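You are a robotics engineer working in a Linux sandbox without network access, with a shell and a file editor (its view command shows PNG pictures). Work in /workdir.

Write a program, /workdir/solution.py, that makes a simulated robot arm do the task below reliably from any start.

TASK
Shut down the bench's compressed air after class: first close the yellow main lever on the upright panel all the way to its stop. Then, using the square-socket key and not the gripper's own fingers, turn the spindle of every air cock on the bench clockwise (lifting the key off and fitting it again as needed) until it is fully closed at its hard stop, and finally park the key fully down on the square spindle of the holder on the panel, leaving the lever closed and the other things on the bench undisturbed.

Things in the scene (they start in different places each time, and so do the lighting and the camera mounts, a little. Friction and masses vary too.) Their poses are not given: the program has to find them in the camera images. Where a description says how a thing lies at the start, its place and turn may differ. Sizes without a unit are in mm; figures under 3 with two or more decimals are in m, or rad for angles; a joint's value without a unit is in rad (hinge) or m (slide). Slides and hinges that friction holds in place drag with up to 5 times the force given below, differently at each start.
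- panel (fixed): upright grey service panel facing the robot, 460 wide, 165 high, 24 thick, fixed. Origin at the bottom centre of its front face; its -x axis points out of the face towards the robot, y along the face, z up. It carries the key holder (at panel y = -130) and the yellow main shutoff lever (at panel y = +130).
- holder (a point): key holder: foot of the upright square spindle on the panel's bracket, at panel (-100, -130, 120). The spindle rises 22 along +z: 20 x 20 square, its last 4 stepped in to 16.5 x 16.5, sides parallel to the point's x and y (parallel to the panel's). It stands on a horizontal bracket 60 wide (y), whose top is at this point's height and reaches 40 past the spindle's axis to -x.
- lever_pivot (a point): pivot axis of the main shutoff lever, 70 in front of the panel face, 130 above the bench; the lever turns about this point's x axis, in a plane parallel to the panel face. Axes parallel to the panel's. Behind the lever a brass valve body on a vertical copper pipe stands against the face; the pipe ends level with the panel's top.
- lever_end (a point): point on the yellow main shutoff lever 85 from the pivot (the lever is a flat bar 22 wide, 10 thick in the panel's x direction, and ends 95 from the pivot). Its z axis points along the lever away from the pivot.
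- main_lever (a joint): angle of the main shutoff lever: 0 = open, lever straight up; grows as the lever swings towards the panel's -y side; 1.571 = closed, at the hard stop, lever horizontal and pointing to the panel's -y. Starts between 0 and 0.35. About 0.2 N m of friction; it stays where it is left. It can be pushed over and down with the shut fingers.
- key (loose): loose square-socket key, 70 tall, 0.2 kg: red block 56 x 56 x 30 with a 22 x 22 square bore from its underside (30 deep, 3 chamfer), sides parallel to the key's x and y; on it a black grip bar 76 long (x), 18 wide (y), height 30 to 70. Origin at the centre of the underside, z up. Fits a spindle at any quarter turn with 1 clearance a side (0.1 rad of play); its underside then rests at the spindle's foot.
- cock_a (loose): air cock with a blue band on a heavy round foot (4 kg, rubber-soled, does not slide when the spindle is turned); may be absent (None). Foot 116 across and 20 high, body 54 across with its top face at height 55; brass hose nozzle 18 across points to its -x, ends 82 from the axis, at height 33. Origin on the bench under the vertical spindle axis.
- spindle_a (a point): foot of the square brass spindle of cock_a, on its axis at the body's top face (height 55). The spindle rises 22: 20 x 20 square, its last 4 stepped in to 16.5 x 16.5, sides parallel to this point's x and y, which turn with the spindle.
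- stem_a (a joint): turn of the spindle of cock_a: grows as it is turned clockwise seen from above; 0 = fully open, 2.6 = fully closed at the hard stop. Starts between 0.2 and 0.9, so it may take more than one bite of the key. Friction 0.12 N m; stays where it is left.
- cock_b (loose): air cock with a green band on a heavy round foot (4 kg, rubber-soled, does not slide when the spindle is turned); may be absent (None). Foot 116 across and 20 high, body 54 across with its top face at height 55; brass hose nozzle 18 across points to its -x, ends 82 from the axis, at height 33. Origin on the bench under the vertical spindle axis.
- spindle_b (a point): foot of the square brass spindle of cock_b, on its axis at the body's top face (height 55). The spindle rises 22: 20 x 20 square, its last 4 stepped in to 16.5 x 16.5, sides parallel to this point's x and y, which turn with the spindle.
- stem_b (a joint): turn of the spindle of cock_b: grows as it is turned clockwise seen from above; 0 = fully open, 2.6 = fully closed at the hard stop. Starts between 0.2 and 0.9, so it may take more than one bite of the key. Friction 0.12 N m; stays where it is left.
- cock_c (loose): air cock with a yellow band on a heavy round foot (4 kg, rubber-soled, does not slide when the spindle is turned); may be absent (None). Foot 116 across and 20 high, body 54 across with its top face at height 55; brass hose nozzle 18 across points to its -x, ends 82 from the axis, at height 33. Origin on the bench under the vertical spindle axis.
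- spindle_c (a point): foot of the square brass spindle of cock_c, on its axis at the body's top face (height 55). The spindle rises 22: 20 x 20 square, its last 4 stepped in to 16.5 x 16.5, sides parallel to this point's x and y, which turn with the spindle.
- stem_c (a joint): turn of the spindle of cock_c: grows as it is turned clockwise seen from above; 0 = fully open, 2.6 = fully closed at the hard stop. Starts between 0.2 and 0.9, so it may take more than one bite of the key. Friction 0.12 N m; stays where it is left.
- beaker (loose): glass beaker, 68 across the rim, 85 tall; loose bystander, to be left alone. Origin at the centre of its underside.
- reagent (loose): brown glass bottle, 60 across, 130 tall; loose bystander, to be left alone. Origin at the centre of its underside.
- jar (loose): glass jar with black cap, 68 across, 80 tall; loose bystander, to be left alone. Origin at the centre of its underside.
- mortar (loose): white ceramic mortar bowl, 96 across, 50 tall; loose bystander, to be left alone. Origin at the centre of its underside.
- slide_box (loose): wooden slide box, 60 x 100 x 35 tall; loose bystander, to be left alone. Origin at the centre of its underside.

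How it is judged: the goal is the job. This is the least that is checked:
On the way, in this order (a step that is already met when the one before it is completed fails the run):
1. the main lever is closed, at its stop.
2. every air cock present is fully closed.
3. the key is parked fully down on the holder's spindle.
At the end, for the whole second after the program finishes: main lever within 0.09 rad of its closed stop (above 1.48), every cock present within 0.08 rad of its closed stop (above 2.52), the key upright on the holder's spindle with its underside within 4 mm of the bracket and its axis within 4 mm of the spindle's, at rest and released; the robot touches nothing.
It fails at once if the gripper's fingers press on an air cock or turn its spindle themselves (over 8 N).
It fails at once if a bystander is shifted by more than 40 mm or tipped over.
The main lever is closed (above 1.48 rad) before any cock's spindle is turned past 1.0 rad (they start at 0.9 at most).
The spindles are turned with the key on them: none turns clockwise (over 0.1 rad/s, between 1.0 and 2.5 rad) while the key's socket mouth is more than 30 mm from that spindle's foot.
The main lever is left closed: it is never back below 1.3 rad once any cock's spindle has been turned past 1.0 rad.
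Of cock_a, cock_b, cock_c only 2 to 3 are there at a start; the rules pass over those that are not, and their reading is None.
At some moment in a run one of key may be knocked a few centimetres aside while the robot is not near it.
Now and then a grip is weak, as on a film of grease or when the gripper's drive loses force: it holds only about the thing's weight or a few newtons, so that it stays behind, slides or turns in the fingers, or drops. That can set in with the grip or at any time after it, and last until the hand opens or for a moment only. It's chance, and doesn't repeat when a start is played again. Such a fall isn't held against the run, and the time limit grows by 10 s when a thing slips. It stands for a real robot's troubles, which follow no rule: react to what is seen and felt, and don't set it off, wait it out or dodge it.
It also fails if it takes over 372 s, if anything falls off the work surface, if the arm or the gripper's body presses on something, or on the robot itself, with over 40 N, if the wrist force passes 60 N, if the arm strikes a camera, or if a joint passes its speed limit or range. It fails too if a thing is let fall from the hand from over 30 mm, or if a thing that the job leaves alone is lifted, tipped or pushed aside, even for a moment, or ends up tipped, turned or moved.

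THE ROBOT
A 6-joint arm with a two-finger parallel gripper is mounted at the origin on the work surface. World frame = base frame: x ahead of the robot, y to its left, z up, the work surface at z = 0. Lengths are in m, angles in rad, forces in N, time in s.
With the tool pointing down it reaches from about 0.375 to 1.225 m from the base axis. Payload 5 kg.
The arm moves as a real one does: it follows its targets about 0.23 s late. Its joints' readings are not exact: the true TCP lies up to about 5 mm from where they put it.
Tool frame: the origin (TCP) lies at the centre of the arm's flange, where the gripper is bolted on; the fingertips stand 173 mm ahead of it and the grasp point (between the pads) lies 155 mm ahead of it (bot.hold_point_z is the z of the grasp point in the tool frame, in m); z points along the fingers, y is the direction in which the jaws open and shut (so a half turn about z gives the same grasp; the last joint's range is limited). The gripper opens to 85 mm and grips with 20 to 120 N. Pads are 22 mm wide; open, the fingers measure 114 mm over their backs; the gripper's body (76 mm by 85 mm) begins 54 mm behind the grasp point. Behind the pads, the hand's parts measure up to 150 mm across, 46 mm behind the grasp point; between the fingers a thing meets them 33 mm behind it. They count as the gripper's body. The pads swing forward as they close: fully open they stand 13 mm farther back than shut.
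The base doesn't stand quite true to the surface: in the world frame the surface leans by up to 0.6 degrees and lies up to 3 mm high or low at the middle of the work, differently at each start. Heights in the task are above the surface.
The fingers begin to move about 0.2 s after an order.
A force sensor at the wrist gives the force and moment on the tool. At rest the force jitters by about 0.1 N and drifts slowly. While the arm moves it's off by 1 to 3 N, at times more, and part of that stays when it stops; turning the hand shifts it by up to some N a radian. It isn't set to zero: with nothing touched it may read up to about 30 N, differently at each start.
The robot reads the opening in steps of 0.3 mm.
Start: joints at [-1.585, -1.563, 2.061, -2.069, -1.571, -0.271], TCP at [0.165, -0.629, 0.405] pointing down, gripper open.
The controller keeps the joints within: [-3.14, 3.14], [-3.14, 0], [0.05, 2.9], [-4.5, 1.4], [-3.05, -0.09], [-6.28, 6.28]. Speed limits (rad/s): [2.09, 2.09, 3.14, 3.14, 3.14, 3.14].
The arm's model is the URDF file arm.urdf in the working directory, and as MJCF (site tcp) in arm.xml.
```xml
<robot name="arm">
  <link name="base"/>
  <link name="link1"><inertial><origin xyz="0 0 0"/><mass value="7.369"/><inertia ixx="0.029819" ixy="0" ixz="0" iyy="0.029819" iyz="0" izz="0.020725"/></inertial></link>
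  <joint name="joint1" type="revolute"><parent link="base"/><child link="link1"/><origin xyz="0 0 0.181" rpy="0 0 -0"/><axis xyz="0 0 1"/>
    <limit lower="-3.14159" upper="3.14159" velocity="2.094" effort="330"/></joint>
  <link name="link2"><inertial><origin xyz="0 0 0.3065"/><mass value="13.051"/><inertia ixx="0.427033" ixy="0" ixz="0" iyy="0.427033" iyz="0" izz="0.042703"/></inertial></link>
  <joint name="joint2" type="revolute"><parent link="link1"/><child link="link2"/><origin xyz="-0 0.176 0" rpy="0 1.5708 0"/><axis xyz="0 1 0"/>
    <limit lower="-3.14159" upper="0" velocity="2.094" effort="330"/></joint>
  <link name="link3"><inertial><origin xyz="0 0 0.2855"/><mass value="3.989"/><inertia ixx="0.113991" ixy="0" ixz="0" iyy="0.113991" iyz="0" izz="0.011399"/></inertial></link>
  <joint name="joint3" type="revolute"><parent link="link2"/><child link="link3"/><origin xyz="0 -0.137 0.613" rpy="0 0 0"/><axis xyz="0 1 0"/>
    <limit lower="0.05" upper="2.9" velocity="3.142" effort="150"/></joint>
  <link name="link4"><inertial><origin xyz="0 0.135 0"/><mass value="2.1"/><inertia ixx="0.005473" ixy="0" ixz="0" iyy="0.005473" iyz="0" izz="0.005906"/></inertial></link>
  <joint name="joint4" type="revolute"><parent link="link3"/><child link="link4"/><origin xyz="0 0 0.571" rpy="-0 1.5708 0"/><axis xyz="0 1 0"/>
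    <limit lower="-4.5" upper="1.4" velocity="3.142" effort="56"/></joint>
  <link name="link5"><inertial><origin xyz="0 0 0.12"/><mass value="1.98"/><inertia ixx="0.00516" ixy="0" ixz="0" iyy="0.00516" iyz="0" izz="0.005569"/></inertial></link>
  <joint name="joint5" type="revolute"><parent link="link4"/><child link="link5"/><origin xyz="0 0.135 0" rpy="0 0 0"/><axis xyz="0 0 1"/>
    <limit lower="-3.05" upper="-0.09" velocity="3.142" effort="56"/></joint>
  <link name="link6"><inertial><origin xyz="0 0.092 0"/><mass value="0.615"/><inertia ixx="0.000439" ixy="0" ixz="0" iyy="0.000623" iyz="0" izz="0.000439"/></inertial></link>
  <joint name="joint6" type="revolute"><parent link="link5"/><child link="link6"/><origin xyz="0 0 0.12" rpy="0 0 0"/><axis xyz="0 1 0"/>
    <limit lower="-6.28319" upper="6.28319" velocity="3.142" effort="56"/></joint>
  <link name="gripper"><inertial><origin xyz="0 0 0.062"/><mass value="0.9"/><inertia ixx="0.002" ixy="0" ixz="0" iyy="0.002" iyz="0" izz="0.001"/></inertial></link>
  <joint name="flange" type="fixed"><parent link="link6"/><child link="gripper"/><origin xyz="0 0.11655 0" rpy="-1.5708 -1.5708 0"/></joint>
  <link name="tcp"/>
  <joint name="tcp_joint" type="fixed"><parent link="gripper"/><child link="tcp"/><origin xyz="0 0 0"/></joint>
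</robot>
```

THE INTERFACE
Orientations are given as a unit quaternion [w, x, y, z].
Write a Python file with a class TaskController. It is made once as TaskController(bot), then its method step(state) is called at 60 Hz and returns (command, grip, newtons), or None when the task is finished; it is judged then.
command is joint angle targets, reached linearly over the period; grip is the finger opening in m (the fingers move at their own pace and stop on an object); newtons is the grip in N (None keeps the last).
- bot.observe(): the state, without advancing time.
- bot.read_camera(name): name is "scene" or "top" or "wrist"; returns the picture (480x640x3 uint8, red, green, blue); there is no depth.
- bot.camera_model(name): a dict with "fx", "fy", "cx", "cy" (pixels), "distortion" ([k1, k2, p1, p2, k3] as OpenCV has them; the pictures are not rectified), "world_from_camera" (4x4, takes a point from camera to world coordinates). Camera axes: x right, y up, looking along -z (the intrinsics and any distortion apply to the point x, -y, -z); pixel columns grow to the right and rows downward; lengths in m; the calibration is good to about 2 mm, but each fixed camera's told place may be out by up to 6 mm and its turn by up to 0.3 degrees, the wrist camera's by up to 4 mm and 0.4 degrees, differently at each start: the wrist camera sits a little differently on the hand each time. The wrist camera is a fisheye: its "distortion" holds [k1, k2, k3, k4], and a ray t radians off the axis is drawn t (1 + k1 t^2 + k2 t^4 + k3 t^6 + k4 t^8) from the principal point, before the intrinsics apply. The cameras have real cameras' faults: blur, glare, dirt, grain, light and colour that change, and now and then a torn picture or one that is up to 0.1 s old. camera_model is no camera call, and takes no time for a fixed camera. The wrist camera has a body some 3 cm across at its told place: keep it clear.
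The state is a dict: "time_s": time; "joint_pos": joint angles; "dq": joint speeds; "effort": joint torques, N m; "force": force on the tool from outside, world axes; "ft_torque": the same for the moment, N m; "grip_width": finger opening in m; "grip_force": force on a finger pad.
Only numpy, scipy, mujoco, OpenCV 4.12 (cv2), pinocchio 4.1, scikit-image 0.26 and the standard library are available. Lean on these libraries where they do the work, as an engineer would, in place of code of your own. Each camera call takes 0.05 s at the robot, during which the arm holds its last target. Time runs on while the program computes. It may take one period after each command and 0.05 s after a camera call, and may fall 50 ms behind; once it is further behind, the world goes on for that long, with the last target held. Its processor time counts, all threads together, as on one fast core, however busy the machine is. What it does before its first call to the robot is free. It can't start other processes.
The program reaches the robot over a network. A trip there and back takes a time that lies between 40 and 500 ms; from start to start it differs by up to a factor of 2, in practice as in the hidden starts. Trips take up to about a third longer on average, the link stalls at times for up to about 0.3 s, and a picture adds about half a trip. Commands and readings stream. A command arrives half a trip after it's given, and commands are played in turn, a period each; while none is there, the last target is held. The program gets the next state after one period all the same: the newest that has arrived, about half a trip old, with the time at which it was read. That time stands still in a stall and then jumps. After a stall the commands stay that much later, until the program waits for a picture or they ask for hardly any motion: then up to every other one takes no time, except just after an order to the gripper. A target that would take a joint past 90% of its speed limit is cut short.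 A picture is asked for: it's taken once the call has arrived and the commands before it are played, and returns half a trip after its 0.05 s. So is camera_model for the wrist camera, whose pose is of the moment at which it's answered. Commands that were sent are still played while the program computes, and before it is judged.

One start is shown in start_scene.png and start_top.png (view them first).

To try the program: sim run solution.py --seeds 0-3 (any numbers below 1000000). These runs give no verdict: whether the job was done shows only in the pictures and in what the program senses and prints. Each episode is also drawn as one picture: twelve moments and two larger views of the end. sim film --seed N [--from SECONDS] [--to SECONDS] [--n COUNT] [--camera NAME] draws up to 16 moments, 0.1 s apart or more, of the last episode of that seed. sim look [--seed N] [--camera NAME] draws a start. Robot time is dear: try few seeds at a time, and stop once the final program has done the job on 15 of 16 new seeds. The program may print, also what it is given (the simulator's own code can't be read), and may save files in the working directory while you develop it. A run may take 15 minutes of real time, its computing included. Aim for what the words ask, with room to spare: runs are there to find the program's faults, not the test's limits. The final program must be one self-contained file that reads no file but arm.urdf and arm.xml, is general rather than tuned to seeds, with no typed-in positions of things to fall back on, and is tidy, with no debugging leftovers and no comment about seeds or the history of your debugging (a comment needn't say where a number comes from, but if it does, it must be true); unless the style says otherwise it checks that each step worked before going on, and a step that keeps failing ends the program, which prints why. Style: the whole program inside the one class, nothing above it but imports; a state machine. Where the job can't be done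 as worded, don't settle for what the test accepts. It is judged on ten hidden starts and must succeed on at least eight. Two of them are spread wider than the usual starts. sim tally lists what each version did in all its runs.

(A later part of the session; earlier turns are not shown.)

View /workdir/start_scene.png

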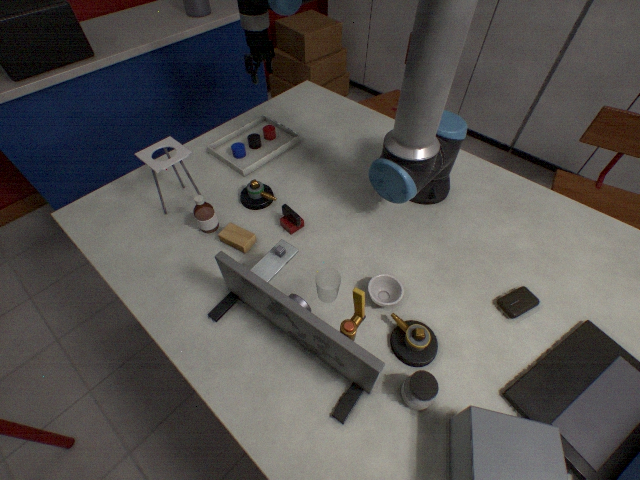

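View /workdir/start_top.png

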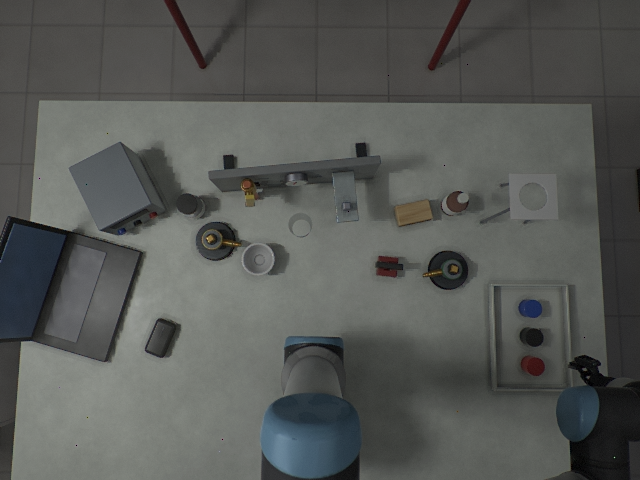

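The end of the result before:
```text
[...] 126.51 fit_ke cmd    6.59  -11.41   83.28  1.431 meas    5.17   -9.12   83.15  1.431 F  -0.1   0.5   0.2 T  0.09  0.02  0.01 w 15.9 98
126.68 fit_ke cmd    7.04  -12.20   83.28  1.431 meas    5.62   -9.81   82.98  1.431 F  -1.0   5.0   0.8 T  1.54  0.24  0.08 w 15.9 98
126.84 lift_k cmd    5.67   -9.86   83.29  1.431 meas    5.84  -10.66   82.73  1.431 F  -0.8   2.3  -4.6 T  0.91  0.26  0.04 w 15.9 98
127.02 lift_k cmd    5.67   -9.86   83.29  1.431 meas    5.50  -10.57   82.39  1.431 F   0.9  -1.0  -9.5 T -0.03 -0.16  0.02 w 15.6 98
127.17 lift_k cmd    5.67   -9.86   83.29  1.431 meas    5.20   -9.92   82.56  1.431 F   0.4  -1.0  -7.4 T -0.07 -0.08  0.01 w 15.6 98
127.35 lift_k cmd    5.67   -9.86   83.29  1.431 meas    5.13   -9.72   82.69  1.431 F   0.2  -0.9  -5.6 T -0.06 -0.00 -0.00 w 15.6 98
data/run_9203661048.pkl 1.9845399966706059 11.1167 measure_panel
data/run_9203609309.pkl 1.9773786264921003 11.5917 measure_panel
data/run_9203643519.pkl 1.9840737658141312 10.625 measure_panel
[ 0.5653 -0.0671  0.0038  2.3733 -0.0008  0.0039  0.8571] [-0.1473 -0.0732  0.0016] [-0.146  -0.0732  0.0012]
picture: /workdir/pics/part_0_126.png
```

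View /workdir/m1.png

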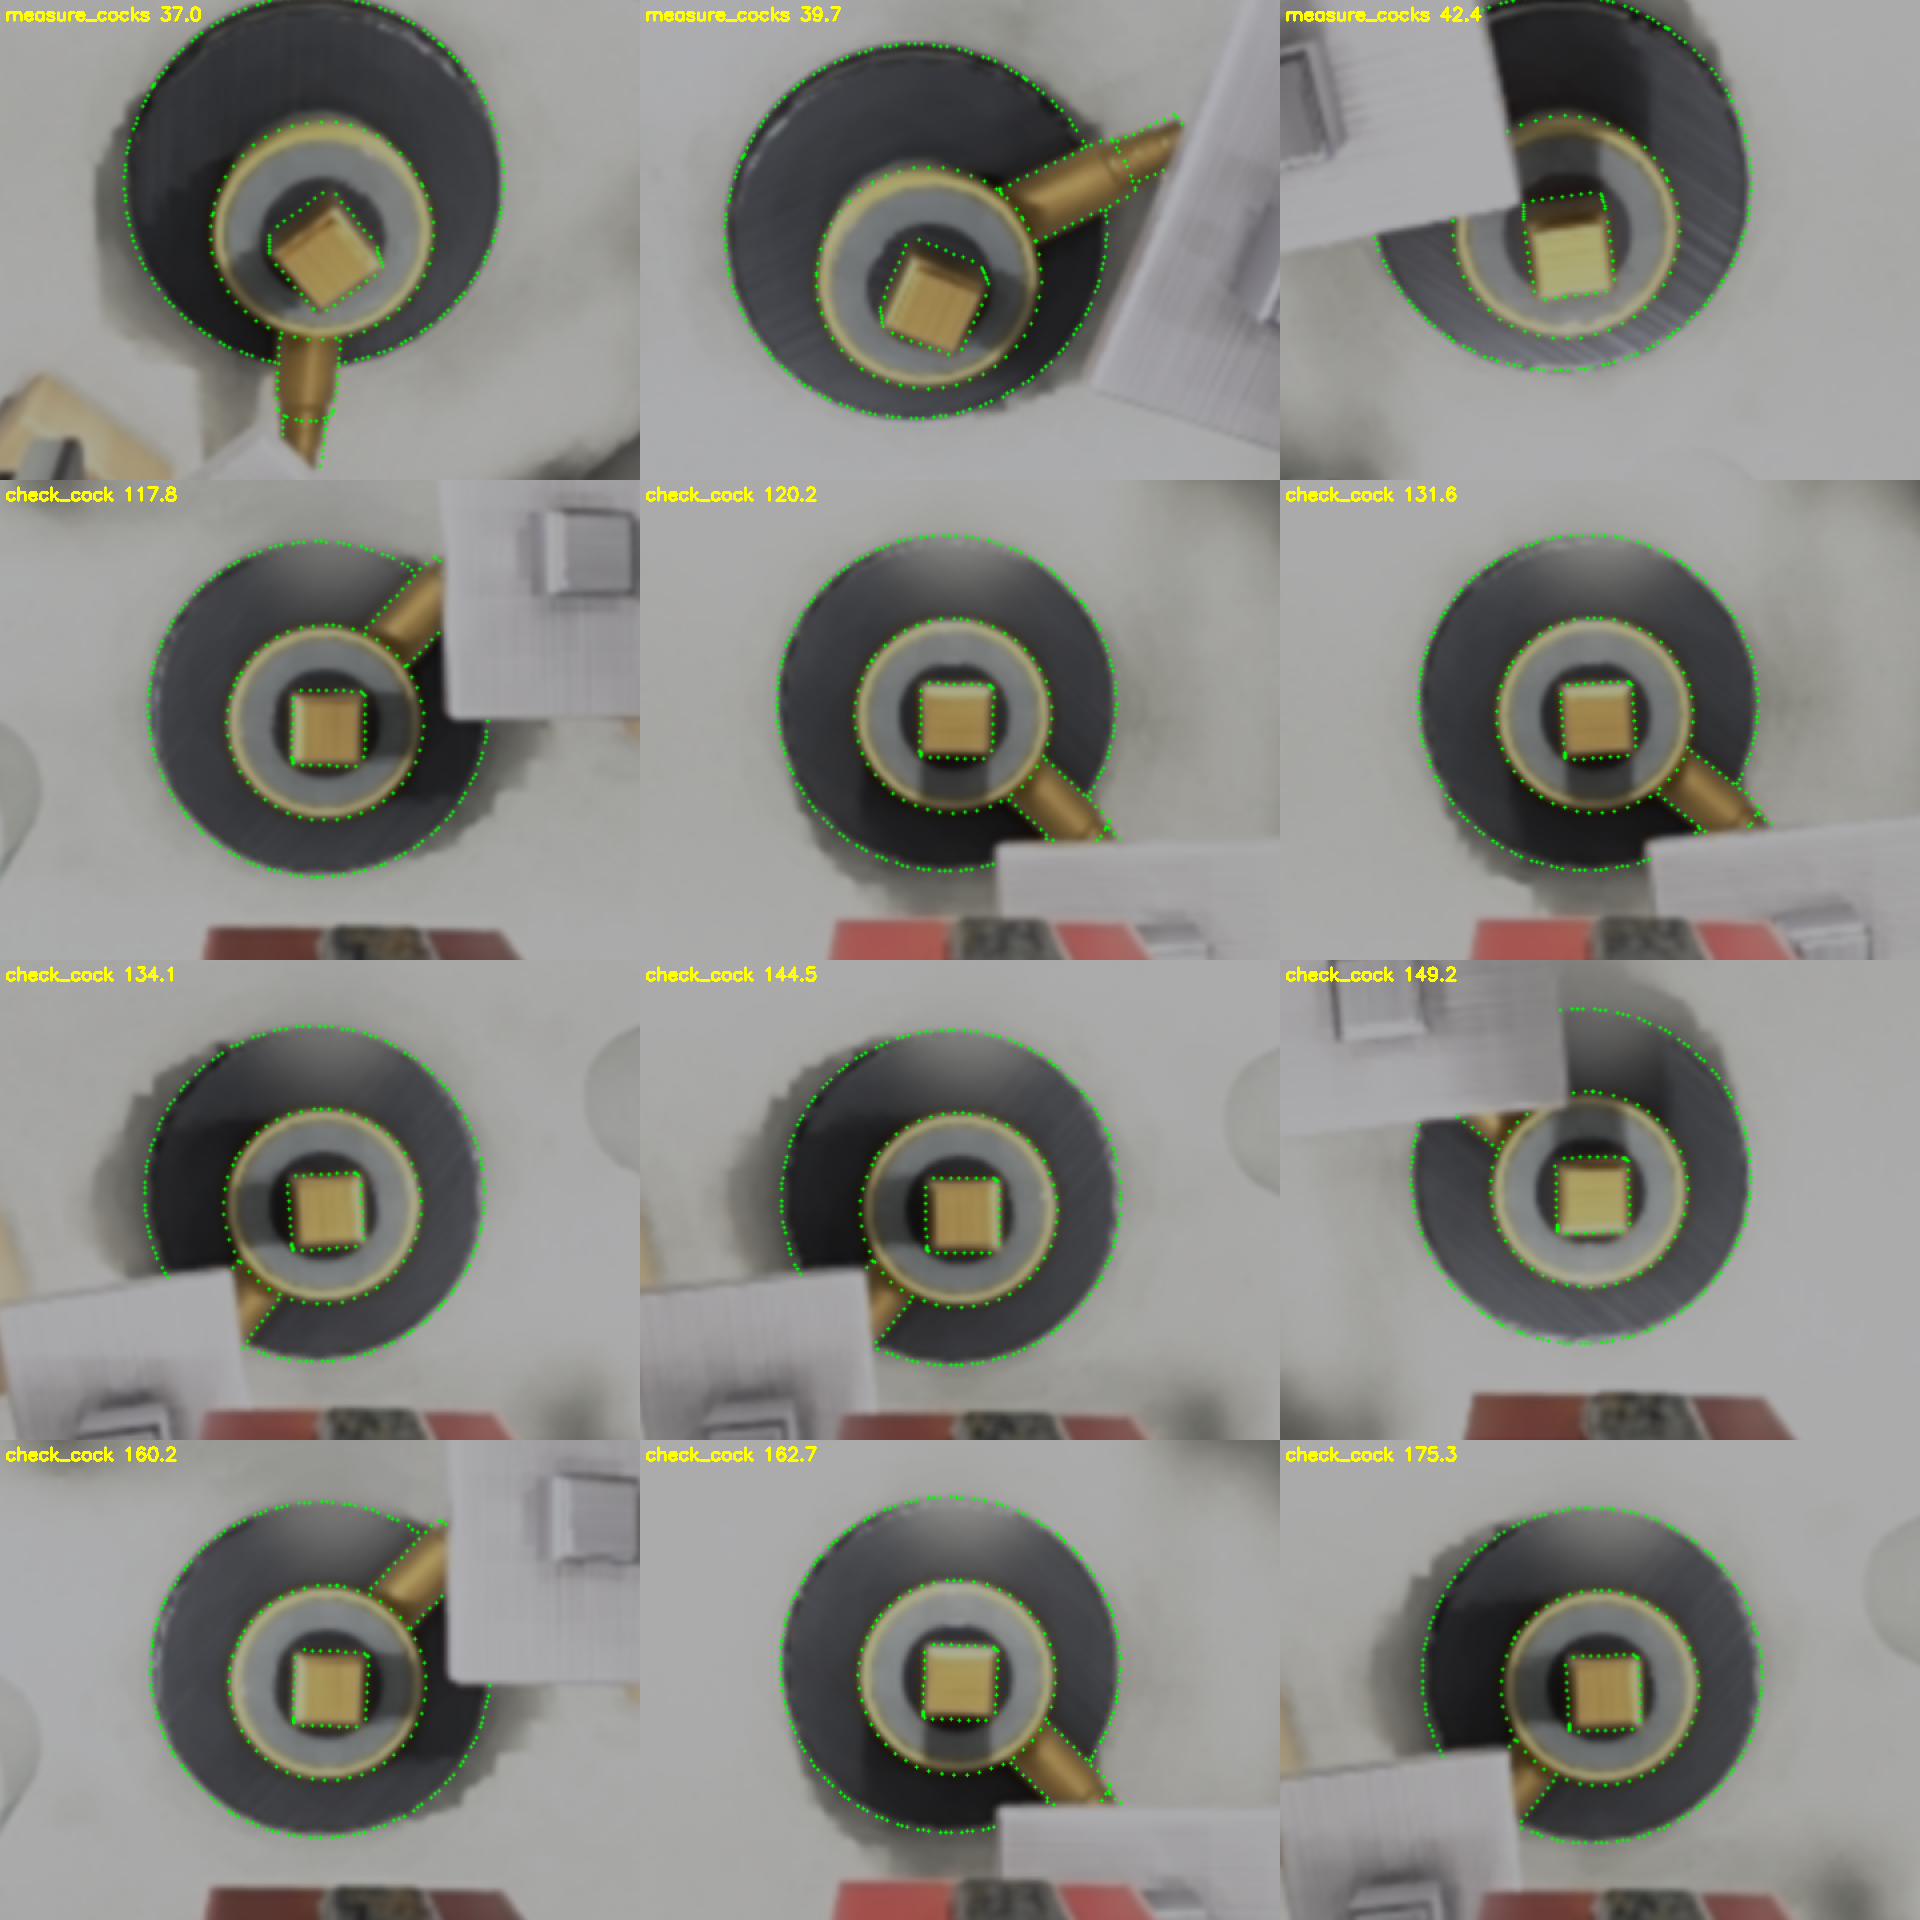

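```bash
cd /workdir && wc -l solution.py && sed -n 1,520p solution.py
```

```bash
cd /workdir && sed -n 520,1150p solution.py
```

```text
1190 solution.py
import functools
import itertools
from types import SimpleNamespace as Record

import cv2
import mujoco
import numpy as np
from scipy.optimize import least_squares


class TaskController:
    """Closes the main lever, closes every air cock with the socket key and parks the key.

    Each state is a generator: it yields once per control period and returns the next state.
    A pose is (x, y, z, yaw, tilt about x, tilt about y), plus a joint angle for things that are seen.
    The hand frame has its origin between the shut fingertips, z up the fingers and x towards the camera.
    The arm is commanded by the pose of its work frame: the hand frame, or the key's while it is held.
    """

    DT = 1 / 60
    QUARTER = np.pi / 2
    TIME_LIMIT = 365.0
    YAW_RANGE = (-5.0, 4.6)         # keeps the last joint inside its range
    OPEN, AJAR = 0.085, 0.031
    GRIP_FORCE = 100.0
    GRASP_HEIGHT = 0.052            # fingertips above the key's underside
    OVER_LEVER = 0.25               # height that clears the upright lever
    OVER_KEY = 0.20                 # height that clears the key wherever it stands
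    OVER_PANEL = 0.18               # height that clears everything else once the lever is down
    HOVER = 0.0245                  # key's underside above a seat when it is just clear of the spindle
    RIDE = 0.004                    # key's underside above a cock's seat while it turns
    STANDOFF = 0.035                # straight run of the fingers onto the key and off it
    COCK_SEAT = np.array([0.0, 0.0, 0.055])
    HOLDER_SEAT = np.array([-0.100, -0.130, 0.120])
    LEVER_PIVOT = np.array([-0.070, 0.130, 0.130])
    LEVER_STOP, STEM_STOP, PLAY = 1.571, 2.6, 0.11
    # Likely errors of the wrist camera's place and turn, and of the readings of joints 2 to 5.
    CALIBRATION_SPREAD = np.array([0.003, 0.003, 0.002, 0.006, 0.006, 0.012, 0.003, 0.003, 0.005, 0.008])
    MAP_CELL = 0.003
    # How often a state may be entered before the next cock is closed.
    TRIES = {'measure_panel': 4, 'close_lever': 3, 'find_key': 9, 'grasp_key': 6, 'fit_key': 7, 'check_cock': 7}

    def __init__(self, bot):
        cv2.setNumThreads(1)
        self.bot = bot
        self.model = mujoco.MjModel.from_xml_path('arm.xml')
        self.data = mujoco.MjData(self.model)
        self.flange_to_hand = self.frame((0, 0, 0.173), (np.pi, 0, 0))
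        self.build_shapes()
        self.map_x, self.map_y = np.meshgrid(np.arange(0.2, 0.95, self.MAP_CELL),
                                             np.arange(-0.6, 0.6, self.MAP_CELL), indexing='ij')
        self.calibration = np.zeros(10)
        self.reading = bot.observe()
        self.wrench = self.zero = np.r_[self.reading['force'], self.reading['ft_torque']]
        self.joints, self.opening = np.array(self.reading['joint_pos']), self.OPEN
        hand = self.hand_matrix(self.joints)
        self.hand_to_work = np.eye(4)
        self.pose = self.pose_of(hand, self.joints[0] - self.joints[5])
        self.wrist_lens = bot.camera_model('wrist')
        self.told_mount = np.linalg.inv(hand) @ self.wrist_lens['world_from_camera']

        self.top_view, self.wrist_views = None, []
        self.panel_leads, self.cock_leads, self.key_leads, self.searched = [], [], [], []
        self.panel, self.holder, self.key, self.cocks = None, None, None, []
        self.bench_plane, self.obstacles = None, None
        self.grasp, self.target, self.bite = None, None, None
        self.tries = {}
        self.state, self.task = 'survey', self.survey()

    # ------------------------------------------------------------------ state machine

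    def step(self, state):
        self.reading = state
        self.wrench = self.wrench + 0.3 * (np.r_[state['force'], state['ft_torque']] - self.wrench)
        if self.grasp:
            gap = state['grip_width'] - self.grasp.width
            self.grasp.weak |= state['grip_force'] < self.GRIP_FORCE / 4 or gap > 0.003
            if gap < -0.009:
                self.enter(self.report('the key has left the fingers', 'let_go'))
        if self.now > self.TIME_LIMIT:
            self.enter(self.report('giving up: out of time'))
        while self.state is not None:
            try:
                next(self.task)
                return self.joints, self.opening, self.GRIP_FORCE
            except StopIteration as finished:
                self.enter(finished.value)
        return None

    def enter(self, name):
        self.tries[name] = self.tries.get(name, 0) + 1
        if self.tries[name] > self.TRIES.get(name, np.inf):
            name = self.report(f'giving up: {name} keeps failing')
        self.state, self.task = name, name and getattr(self, name)()

    def report(self, message, next_state=None):
        print(f'[{self.now:5.1f} s] {self.state}: {message}')
        return next_state

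    # ------------------------------------------------------------------ states

    def survey(self):
        """Get rough places of the panel, the cocks and the key from the top camera."""
        self.top_view = self.fixed_view('top')
        self.panel_leads = self.spot_panel(self.top_view)
        self.cock_leads = self.spot_cocks(self.top_view)
        self.key_leads = self.spot_key(self.top_view)
        yield from self.move(z=self.OVER_LEVER)
        return 'measure_panel'

    def measure_panel(self):
        """Fit the panel and the lever in wrist pictures; the cocks in sight help to calibrate."""
        _, x, y, yaw = self.panel_leads.pop(0)
        panel = self.thing(self.panel_shape[:-1], [x, y, 0, yaw, 0, 0, 0], [0.03, 0.03, 0.005, 0.05, 0.005, 0.005, 0.3])
        for spot, turn in (((-0.10, -0.13, 0), 2.6), ((-0.13, 0.0, 0), 1.3), ((-0.14, 0.10, 0), 0.0)):
            x, y, _ = self.apply(self.pose_matrix(panel.guess), np.array(spot))
            yield from self.travel(x, y, self.OVER_LEVER, self.nearest_turn(yaw + turn))
            panel.views.append((yield from self.look()))
        self.fit([panel], [(36, 5), (9, 4)])
        cocks = [self.cock_at(*lead[1:3], panel) for lead in self.cock_leads if lead[0] > 0.6]
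        for cock in cocks:
            cock.views = panel.views
            self.fit([cock], [(18, 4)])
        self.fit([panel, *cocks], [(9, 4), (4.5, 3), (0, 3), (0, 2)], calibrate=True)
        if self.support(panel) < 0.5:
            self.calibration[:] = 0
            self.set_work_frame(self.hand_to_work)
            return self.report('no panel here', 'measure_panel')
        panel.shape = self.panel_shape
        self.scan(panel, 6, np.arange(-0.05, 1.65, 0.05), self.panel_shape[-1:])
        self.fit([panel], [(0, 3), (0, 2)])
        self.panel = panel
        return self.report(f'lever at {panel.pose[6]:.2f} rad', 'close_lever')

    def close_lever(self):
        """Push the lever round its arc with the shut fingertips until the stop is felt, then look at it."""
        panel, radius, half_bar, half_pad = self.panel, 0.075, 0.011, 0.011
        T = self.pose_matrix(panel.pose)

        def fingertips(angle):
            c, s = np.cos(angle), np.sin(angle)
            return self.apply(T, self.LEVER_PIVOT + (0, half_bar * c - radius * s + half_pad, half_bar * s + radius * c))

        self.opening = 0.0
        angle = min(panel.pose[6], self.LEVER_STOP) - 0.25
        x, y, z = fingertips(angle)
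        yield from self.travel(x, y, self.OVER_LEVER, self.nearest_turn(panel.pose[3] + self.QUARTER))
        yield from self.tare()
        if not (yield from self.move(z=z, speed=0.06, limit=10)):
            yield from self.move(z=self.OVER_LEVER)
            return self.report('the way down to the lever is blocked', 'close_lever')
        pushes, felt = [], False
        while angle < self.LEVER_STOP + 0.15 and not felt:
            pushes.append(self.load[:3] @ T[:3, :3] @ (0, np.cos(angle), np.sin(angle)))
            to_go = self.LEVER_STOP - 0.07 - angle
            felt = pushes[-1] > 26 or (to_go < 0.03 and pushes[-1] > np.median(pushes[-90:]) + 5)
            angle += np.clip(1.5 * to_go, 0.022, 0.4) * self.DT
            self.command(np.r_[fingertips(angle), self.pose[3:]])
            yield
        yield from self.move(*fingertips(angle - 0.25))

        x, y, _ = self.apply(T, np.array([-0.14, 0.06, 0]))
        yield from self.move(z=self.OVER_LEVER)
        self.opening = self.OPEN
        yield from self.travel(x, y, self.OVER_LEVER, self.nearest_turn(panel.pose[3] + 2.4))
        lever = self.thing(self.panel_shape, panel.pose, [0.001] * 3 + [0.002] * 3 + [0.3])
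        lever.views.append((yield from self.look()))
        self.scan(lever, 6, np.arange(-0.05, 1.7, 0.05), self.panel_shape[-1:])
        self.fit([lever], [(0, 3), (0, 2)])
        panel.pose[6] = lever.pose[6]
        if not felt or angle < self.LEVER_STOP - 0.1 or lever.pose[6] < self.LEVER_STOP - 0.17:
            return self.report(f'not at the stop (seen at {lever.pose[6]:.2f} rad)', 'close_lever')
        panel.pose[6], panel.spread[6] = self.LEVER_STOP, 0
        return self.report(f'stop felt at {angle:.2f} rad, lever seen at {lever.pose[6]:.2f} rad', 'measure_cocks')

    def measure_cocks(self):
        """Follow up every lead, measure the cocks and the holder from all round, and calibrate on all views."""
        visited, scanned = [], 0
        while len(self.cocks) < 3:
            self.cock_leads += [lead for view in self.wrist_views[scanned:] for lead in self.spot_cocks(view)]
            scanned = len(self.wrist_views)
            leads = [lead for lead in self.cock_leads
                     if lead[0] > 0.42 and all(np.hypot(*(lead[1:3] - place)) > 0.08 for place in visited)]
            if not leads or len(visited) > 6:
                break
            lead = max(leads, key=lambda lead: min(lead[0], 0.7) - 0.1 * np.hypot(*(lead[1:3] - self.pose[:2])))
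            visited.append(lead[1:3])
            cock = self.cock_at(*lead[1:3], self.panel)
            if (yield from self.look_round(cock, lead[1:3], 3)):
                self.cocks.append(cock)
        if len(self.cocks) < 2:
            return self.report('giving up: fewer than two air cocks found')
        self.holder = self.thing(self.panel_shape[1:-1], self.panel.pose, [0.005] * 3 + [0.01, 0.002, 0.002, 0])
        if not (yield from self.look_round(self.holder, self.seat_of(self.holder)[:2], 2)):
            return self.report('giving up: the holder is not where the panel puts it')

        things = [self.panel, *self.cocks]
        own_views = [thing.views for thing in things]
        for thing in things:
            thing.views = self.wrist_views
        self.fit(things, [(3, 3), (0, 2)], calibrate=True)
        for thing, views in zip(things, own_views):
            thing.views = views
        self.holder.pose, self.holder.guess = self.panel.pose.copy(), self.panel.pose.copy()
        self.fit([self.holder, *self.cocks], [(3, 3), (0, 2)])
        for cock in self.cocks:
            cock.shape, cock.spread[[3, 6]] = self.cock_shape, 0.2
            self.fit_stem(cock, np.arange(0, 2 * np.pi, 0.1), np.arange(-0.25, 1.33, 0.05))
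        self.map_obstacles()
        return self.report('stems at ' + ', '.join(f'{cock.pose[6]:.2f}' for cock in self.cocks) + ' rad', 'find_key')

    def find_key(self):
        """Look down on the best lead; if that is poor, ask the fixed cameras and the last wrist views again."""
        def open_leads():
            return [lead for lead in self.key_leads if all(np.hypot(*(lead[1:3] - at)) > 0.06 for at in self.searched)]

        if max((lead[0] for lead in open_leads()), default=0) < 0.45:
            for view in (self.fixed_view('top'), self.fixed_view('scene'), *self.wrist_views[-8::2]):
                self.key_leads += self.spot_key(view)
        if not open_leads():
            return self.report('giving up: the key is nowhere to be seen')
        _, x, y, yaw = max(open_leads(), key=lambda lead: lead[0])
        self.searched.append((x, y))
        self.opening = self.OPEN
        away = yaw + np.pi * (np.cos(yaw - np.arctan2(y, x)) < 0)
        view = yield from self.look_at(self.on_bench(x, y) + (0, 0, 0.04), away, self.OVER_KEY)
        self.key_leads += self.spot_key(view)
        self.key = self.recognise_key(view, x, y)
        return 'grasp_key' if self.key else self.report('no key here', 'find_key')

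    def grasp_key(self):
        """Look at the key from the other side too, then take it by its grip bar."""
        key = self.key
        middle = self.apply(self.pose_matrix(key.pose), np.array([0, 0, 0.035]))
        view = yield from self.look_at(middle, self.pose[3] + np.pi, self.OVER_KEY)
        key.views.append(view)
        key.spread[2] = max(key.spread[2], 0.003)
        self.fit([key], [(9, 4), (0, 3), (0, 2)])
        key.views = [view]
        self.key_leads, self.searched = [np.r_[1, middle[:2], key.pose[3]]], []
        if self.support(key) < 0.45:
            return self.report('the key has moved', 'find_key')
        grasp = self.plan_grasp(key)
        if grasp is None:
            return self.report('giving up: no room for the hand at the key')

        goal = self.pose_of(grasp.hand, self.pose[3])
        standoff = goal[:3] + self.STANDOFF * grasp.hand[:3, 2]
        self.opening = grasp.opening
        yield from self.travel(*standoff[:2], max(self.OVER_KEY, standoff[2]), self.nearest_turn(goal[3]))
        yield from self.move(tilt=goal[4:], turn_speed=0.8)
        yield from self.move(z=standoff[2], speed=0.15)
        yield from self.tare()
        if not (yield from self.move(*goal[:3], speed=0.03, limit=8)):
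            return self.report('touched something on the way down', 'let_go')
        yield from self.settle()
        yield from self.set_fingers(0.0)
        if abs(self.reading['grip_width'] - grasp.width) > 0.005:
            return self.report('the fingers did not close on the bar', 'let_go')
        self.grasp = grasp
        if grasp.plain:
            planned = np.r_[grasp.key[:3, 3], 0, 0, 0, 0]
            seen = yield from self.see_grip(planned)
            grasp.seen = planned if seen is None else seen
            grasp.key = self.frame((planned + grasp.seen)[:3] * (0.5, 0, 0.5))
            self.set_work_frame(grasp.key)
        grasp.rest = self.pose[2]
        return 'lift_key'

    def lift_key(self):
        """Raise the key a little, check that it has come along, and take it up clear of the panel."""
        grasp = self.grasp
        top = grasp.rest + grasp.lift
        while self.pose[2] < top:
            speed = min(0.025 * np.clip((15 + self.load[2]) / 10, 0.05, 1), 0.003 + 3 * (top - self.pose[2]))
            self.command(self.pose + self.DT * np.r_[self.give_way(), speed, 0, 0, 0])
            yield
        if (grasp.plain and not (yield from self.check_grip())) or grasp.weak:
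            yield from self.lower(grasp.rest, to_seat=True)
            return self.report('weak grip: taking the key afresh', 'let_go')
        here = self.hand_matrix(self.joints) @ grasp.key
        ways = (self.way_up(here, grasp, margin) for margin in (0.01, 0.005, 0.002))
        yield from self.move(*(self.pose[:2] + next((way for way in ways if way is not None), 0)), speed=0.02)
        if not grasp.plain:
            yield from self.move(z=self.OVER_LEVER, speed=0.15)
            return self.report('awkward grasp: standing the key on a free spot first', 'set_down')
        yield from self.move(z=max(self.OVER_PANEL, self.pose[2]))
        yield from self.move(tilt=(0, 0))
        return 'fit_key' if all(cock.checked for cock in self.cocks) else 'check_cock'

    def set_down(self):
        """Stand the key on a free spot of the bench. If the hand cannot lean far enough, it rights itself."""
        grasp = self.grasp
        self.set_work_frame(np.eye(4))
        lean = np.clip(np.arctan2(-grasp.key[0, 2], grasp.key[2, 2]), -1.05, 1.05)
        x, y, yaw = self.free_spot(abs(lean) > 0.4)
        key = self.frame(rotvec=(0, lean, 0)) @ grasp.key
        height = self.on_bench(x, y)[2] - self.apply(key, self.key_corners)[:, 2].min()
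        yield from self.travel(x, y, self.OVER_LEVER, self.nearest_turn(yaw))
        yield from self.move(tilt=(0, lean), turn_speed=0.6)
        yield from self.move(z=height + (0.025 if grasp.plain else 0.008), speed=0.12)
        yield from self.tare()
        while self.load[2] < 3 and self.pose[2] > height - 0.012:
            self.command(self.pose - self.DT * np.array([0, 0, 0.0015, 0, 0, 0]))
            yield
        yield from self.move(z=self.pose[2] + 0.001)
        return 'let_go'

    def let_go(self):
        """Open the hand, withdraw and take up the search for the key from where it was."""
        self.key_leads, self.searched = [np.r_[1, self.measured_pose()[[0, 1, 3]]]], []
        yield from self.withdraw()
        return 'find_key'

    def fit_key(self):
        """Carry the key to the next open cock, or else to the holder, and slide it onto the spindle."""
        self.target = min((cock for cock in self.cocks if not cock.closed and not cock.blocked), default=self.holder,
                          key=lambda cock: np.hypot(*(cock.pose[:2] - self.pose[:2])))
        seat, parking, grasp = self.seat_of(self.target), self.target is self.holder, self.grasp
        if parking:
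            self.bite = Record(yaw=self.nearest_turn(self.holder.pose[3] + self.QUARTER, np.pi), way_in=np.zeros(2))
        else:
            self.bite = self.plan_bite(self.target)
        if self.bite is None:
            self.target.blocked = True
            return self.report('a cock stands too close to the bracket or the lever for the key to turn', 'fit_key')
        x, y = seat[:2] + self.bite.way_in
        yield from self.travel(x, y, self.OVER_PANEL, self.bite.yaw)
        if not (yield from self.check_grip()):
            return self.report('the key has shifted in the fingers', 'set_down')
        yield from self.move(x, y, tilt=(0, 0))
        yield from self.move(z=seat[2] + self.HOVER + (0 if self.bite.way_in.any() else 0.003), speed=0.12)
        yield from self.tare()
        grasp.rest, grasp.lift = seat[2], self.HOVER
        if not ((yield from self.move(*seat[:2], speed=0.008, limit=6))
                and (yield from self.lower(seat[2], to_seat=parking or grasp.weak))):
            self.target.checked = False
            return self.report('the key did not go down on the spindle', 'lift_key')
        if parking:
            return 'release_key'
        return self.report('weak grip: taking the key afresh', 'let_go') if grasp.weak else 'turn_key'

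    def turn_key(self):
        """Turn clockwise, yielding to side forces, to the end of the bite or until the stop is felt.

        The cock's foot grips the bench with little more than the stem's friction, and the torque reading
        drifts with the hand's yaw, so the stop is met slowly and known by a sudden rise of the torque.
        """
        cock, start, stem = self.target, self.pose[3], self.target.pose[6]
        stop_yaw = start - max(self.STEM_STOP - stem, 0) - self.PLAY
        end_yaw = stop_yaw - 0.25 if self.bite.last else start - self.bite.turn - self.PLAY
        slow_yaw = max(stop_yaw + 0.05, end_yaw)
        cock.checked, cock.stopped = False, False
        trace, rate = [], 0.0
        while self.pose[3] > end_yaw and not cock.stopped and not self.grasp.weak:
            turned, torque = start - self.measured_pose()[3], self.load[5]
            cock.pose[6] = stem + max(turned - self.PLAY, 0)
            trace.append((turned, torque))
            if turned < 0.33:
                cock.stopped = torque > (0.75 if cock.drag is None else cock.drag + 0.22)
            else:
                before = next(past for at, past in reversed(trace) if at < turned - 0.04)
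                cock.stopped = torque - before > (0.12 if cock.pose[6] > self.STEM_STOP - 0.15 else 0.25)
                cock.drag = before if cock.drag is None else cock.drag
            wanted = np.clip(1.5 * (self.pose[3] - slow_yaw), 0.06, 0.6)
            rate = min(wanted * np.clip((25 - np.hypot(*self.load[:2])) / 15, 0.1, 1), rate + 0.4 * self.DT)
            self.command(self.pose + self.DT * np.r_[self.give_way(), 0, -rate, 0, 0])
            yield
        if not cock.stopped:
            yield from self.settle()
        reached = self.measured_pose()[3]
        cock.pose[6] = stem + max(start - reached - self.PLAY, 0)
        yield from self.move(yaw=min(reached + self.PLAY, start), turn_speed=0.4)
        if self.grasp.weak:
            cock.stopped = False
            return self.report('the key gives in the fingers', 'let_go')
        return self.report(f'turned to {cock.pose[6]:.2f} rad' + (', stop felt' if cock.stopped else ''), 'lift_key')

    def check_cock(self):
        """See how far the spindle has really turned. Closed means that the stop was both met and seen."""
        cock = next(cock for cock in self.cocks if not cock.checked)
        yaw, felt_stem = cock.pose[[3, 6]]
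        seen = self.thing(self.cock_shape, cock.pose, [0.003, 0.003, 0.0005, 0.2, 0.003, 0.003, 0.2])
        seen.others = cock.others
        for turn in (0, self.QUARTER):
            spindle = self.seat_of(cock) + (0, 0, 0.015)
            seen.views.append((yield from self.look_at(spindle, self.pose[3] + turn, self.OVER_PANEL, -0.055)))
            self.fit_stem(seen, yaw + np.arange(-0.5, 0.11, 0.05), min(felt_stem, self.STEM_STOP) + np.arange(-1.3, 0.3, 0.05))
            foot_turned = yaw - seen.pose[3] > 0.1 and self.support(seen, self.cock_shape[3:5]) > 0.4
            stem = seen.pose[6] + (0 if foot_turned else yaw - seen.pose[3])
            visible = self.support(seen, self.cock_shape[5:]) > 0.25
            if visible and cock.stopped and abs(stem - felt_stem) < 0.12:
                break
        if not visible:
            return self.report('the spindle cannot be made out', 'check_cock')
        if foot_turned or np.hypot(*(seen.pose[:2] - cock.pose[:2])) > 0.002:
            cock.pose[:2], cock.pose[3] = seen.pose[:2], seen.pose[3] if foot_turned else yaw
        cock.pose[6] = (stem + felt_stem) / 2 if abs(stem - felt_stem) < 0.2 and not foot_turned else stem
        cock.checked, cock.closed = True, (cock.stopped or foot_turned) and -0.07 < cock.pose[6] - self.STEM_STOP < 0.2
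        if cock.closed:
            self.tries.clear()
        elif cock.pose[6] > self.STEM_STOP + 0.15:      # a square looks the same a quarter turn earlier
            cock.pose[6] -= self.QUARTER
        return self.report(f'stem seen at {stem:.2f} rad' + (', closed' if cock.closed else ''), 'fit_key')

    def release_key(self):
        """Let go on the holder, withdraw and check in a picture that the key is parked."""
        yield from self.withdraw()
        seat = self.seat_of(self.holder)
        key = self.thing(self.key_shape, [*seat, self.pose[3], 0, 0, 0], [0.004, 0.004, 0.01, 0.1, 0.02, 0.02, 0])
        key.views.append((yield from self.look()))
        self.fit([key], [(9, 4), (0, 3), (0, 2)])
        if self.support(key) < 0.5 or np.any(np.abs(key.pose[:3] - seat) > (0.004, 0.004, 0.007)):
            self.key_leads, self.searched = [np.r_[1, key.pose[[0, 1, 3]]]], []
            return self.report('the key is not down on the holder', 'find_key')
        left = sum(not cock.closed for cock in self.cocks)
        return self.report(f'key parked, but the job is NOT done: {left} cock(s) had no room for the key' if left
                           else f'done: lever closed, {len(self.cocks)} cocks closed, key parked')

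    # ------------------------------------------------------------------ handling the key

    def withdraw(self):
        """Open the fingers and back off along them, then go up."""
        opening = self.grasp.opening if self.grasp else max(self.opening, self.reading['grip_width'] + 0.013)
        self.grasp = None
        self.set_work_frame(np.eye(4))
        yield from self.set_fingers(min(opening, self.OPEN))
        yield from self.move(*(self.pose[:3] + self.STANDOFF * self.pose_matrix(self.pose)[:3, 2]), speed=0.06)
        yield from self.move(z=max(self.pose[2] + 0.015, self.OVER_KEY))
        yield from self.move(tilt=(0, 0), turn_speed=0.8)
        yield from self.set_fingers(self.OPEN)

    def see_grip(self, guess):
        """The key's pose in the hand frame as the wrist camera sees it, or None."""
        for _ in range(2):
            view = yield from self.look()
            view.joints, view.held = None, None
            for slide, swing, schedule in ((0.003, 0.02, [(0, 4)]), (0.01, 0.2, [(18, 6), (6, 5), (0, 4)])):
                key = self.thing(self.key_shape, guess, [slide, 0.0005, slide, 0.005, 0.003, swing, 0])
                key.views.append(view)
                self.fit([key], schedule + [(0, 3), (0, 2)])
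                if self.support(key) > (0.7 if slide < 0.01 else 0.5):
                    return key.pose
        return None

    def check_grip(self):
        """Compare the key with how it sat in the fingers, and follow any shift; False if it cannot be made out."""
        grasp = self.grasp
        seen = yield from self.see_grip(grasp.seen)
        self.report(f'grip {grasp.seen} {seen}')
        if seen is None:
            return False
        if np.any(np.abs(seen - grasp.seen)[[0, 2, 5]] > (0.003, 0.005, 0.07)):
            grasp.weak, grasp.seen, grasp.key = True, seen, self.frame(seen[:3], (0, seen[5], 0))
            self.set_work_frame(grasp.key)
        return True

    def give_way(self):
        """Sideways velocity that relieves the side force."""
        force = self.load[:2]
        size = np.linalg.norm(force) + 1e-9
        return force / size * np.clip((size - 2.0) * 1.3e-4, 0, 0.003)

    def lower(self, seat_height, to_seat):
        """Lower the key to its riding height or until it bears on the seat, searching while it is held up."""
        def search(time):
            radius = np.sqrt(time * 0.0025 * 0.0014 / np.pi)
            angle = 2 * np.pi * radius / 0.0014
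            return np.array([radius * np.cos(angle), radius * np.sin(angle), 0, min(time, 3) / 40 * np.sin(3 * time), 0, 0])

        held_up, deadline = 0.0, self.now + 35
        while held_up < 12 and self.now < deadline:
            above, press = self.pose[2] - seat_height, self.load[2]
            if above < 0.007 and press > 3.5:
                return True
            if above < (-0.006 if to_seat else self.RIDE):
                return not to_seat
            speed = np.interp(above, (0.003, 0.007, 0.011, 0.013), (0.001, 0.005, 0.005, 0.0018))
            nudge = 0
            if press > 2.5 and above > 0.007:
                speed = (7 - press) * 1e-4
                nudge = search(held_up + self.DT) - search(held_up)
                held_up += self.DT
            self.command(self.pose + nudge + self.DT * np.r_[self.give_way(), -speed, 0, 0, 0])
            yield
        return False

    # ------------------------------------------------------------------ clearance and planning

    def on_bench(self, x, y):
        return np.array([x, y, self.bench_plane @ (x, y, 1)])

    def seat_of(self, thing):
        return self.apply(self.pose_matrix(thing.pose), self.HOLDER_SEAT if thing is self.holder else self.COCK_SEAT)

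    def map_obstacles(self):
        """Lay a nearly level plane through the feet of what was measured, and put boxes round all of it."""
        feet = np.array([thing.pose[:3] for thing in (self.holder, *self.cocks)])
        rows = np.r_[np.c_[feet[:, :2], np.ones(len(feet))], 0.15 * np.eye(3)[:2]]
        self.bench_plane = slope_x, slope_y, height = np.linalg.lstsq(rows, np.r_[feet[:, 2], 0, 0])[0]
        self.obstacles = Record(
            bench=self.placed([(-2, 2, -2, 2, -1, 0)], self.frame((0, 0, height), (slope_y, -slope_x, 0))),
            panel=self.placed(self.panel_boxes, self.pose_matrix(self.panel.pose)),
            cocks=[self.placed(self.cock_boxes, self.pose_matrix(cock.pose)) for cock in self.cocks])

    def placed(self, limits, T):
        """Boxes given as rows (x0, x1, y0, y1, z0, z1) in frame T, as centres, half sizes and axes."""
        limits = np.reshape(limits, (-1, 3, 2))
        return self.apply(T, limits.mean(2)), np.diff(limits)[..., 0] / 2, T[:3, :3]

    @staticmethod
    def gap(moving, obstacles, sweep):
        """Lower bound, by separating axes, on the gap between obstacles and boxes moved along a sweep."""
        centres, halves, axes = moving
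        gaps = []
        for fixed_centres, fixed_halves, fixed_axes in obstacles:
            lines = np.hstack([axes, fixed_axes])
            apart = np.abs((centres[:, None] + sweep / 2 - fixed_centres) @ lines) - np.abs(sweep @ lines) / 2
            extent = (halves @ np.abs(axes.T @ lines))[:, None] + fixed_halves @ np.abs(fixed_axes.T @ lines)
            gaps.append((apart - extent).max(2).min())
```

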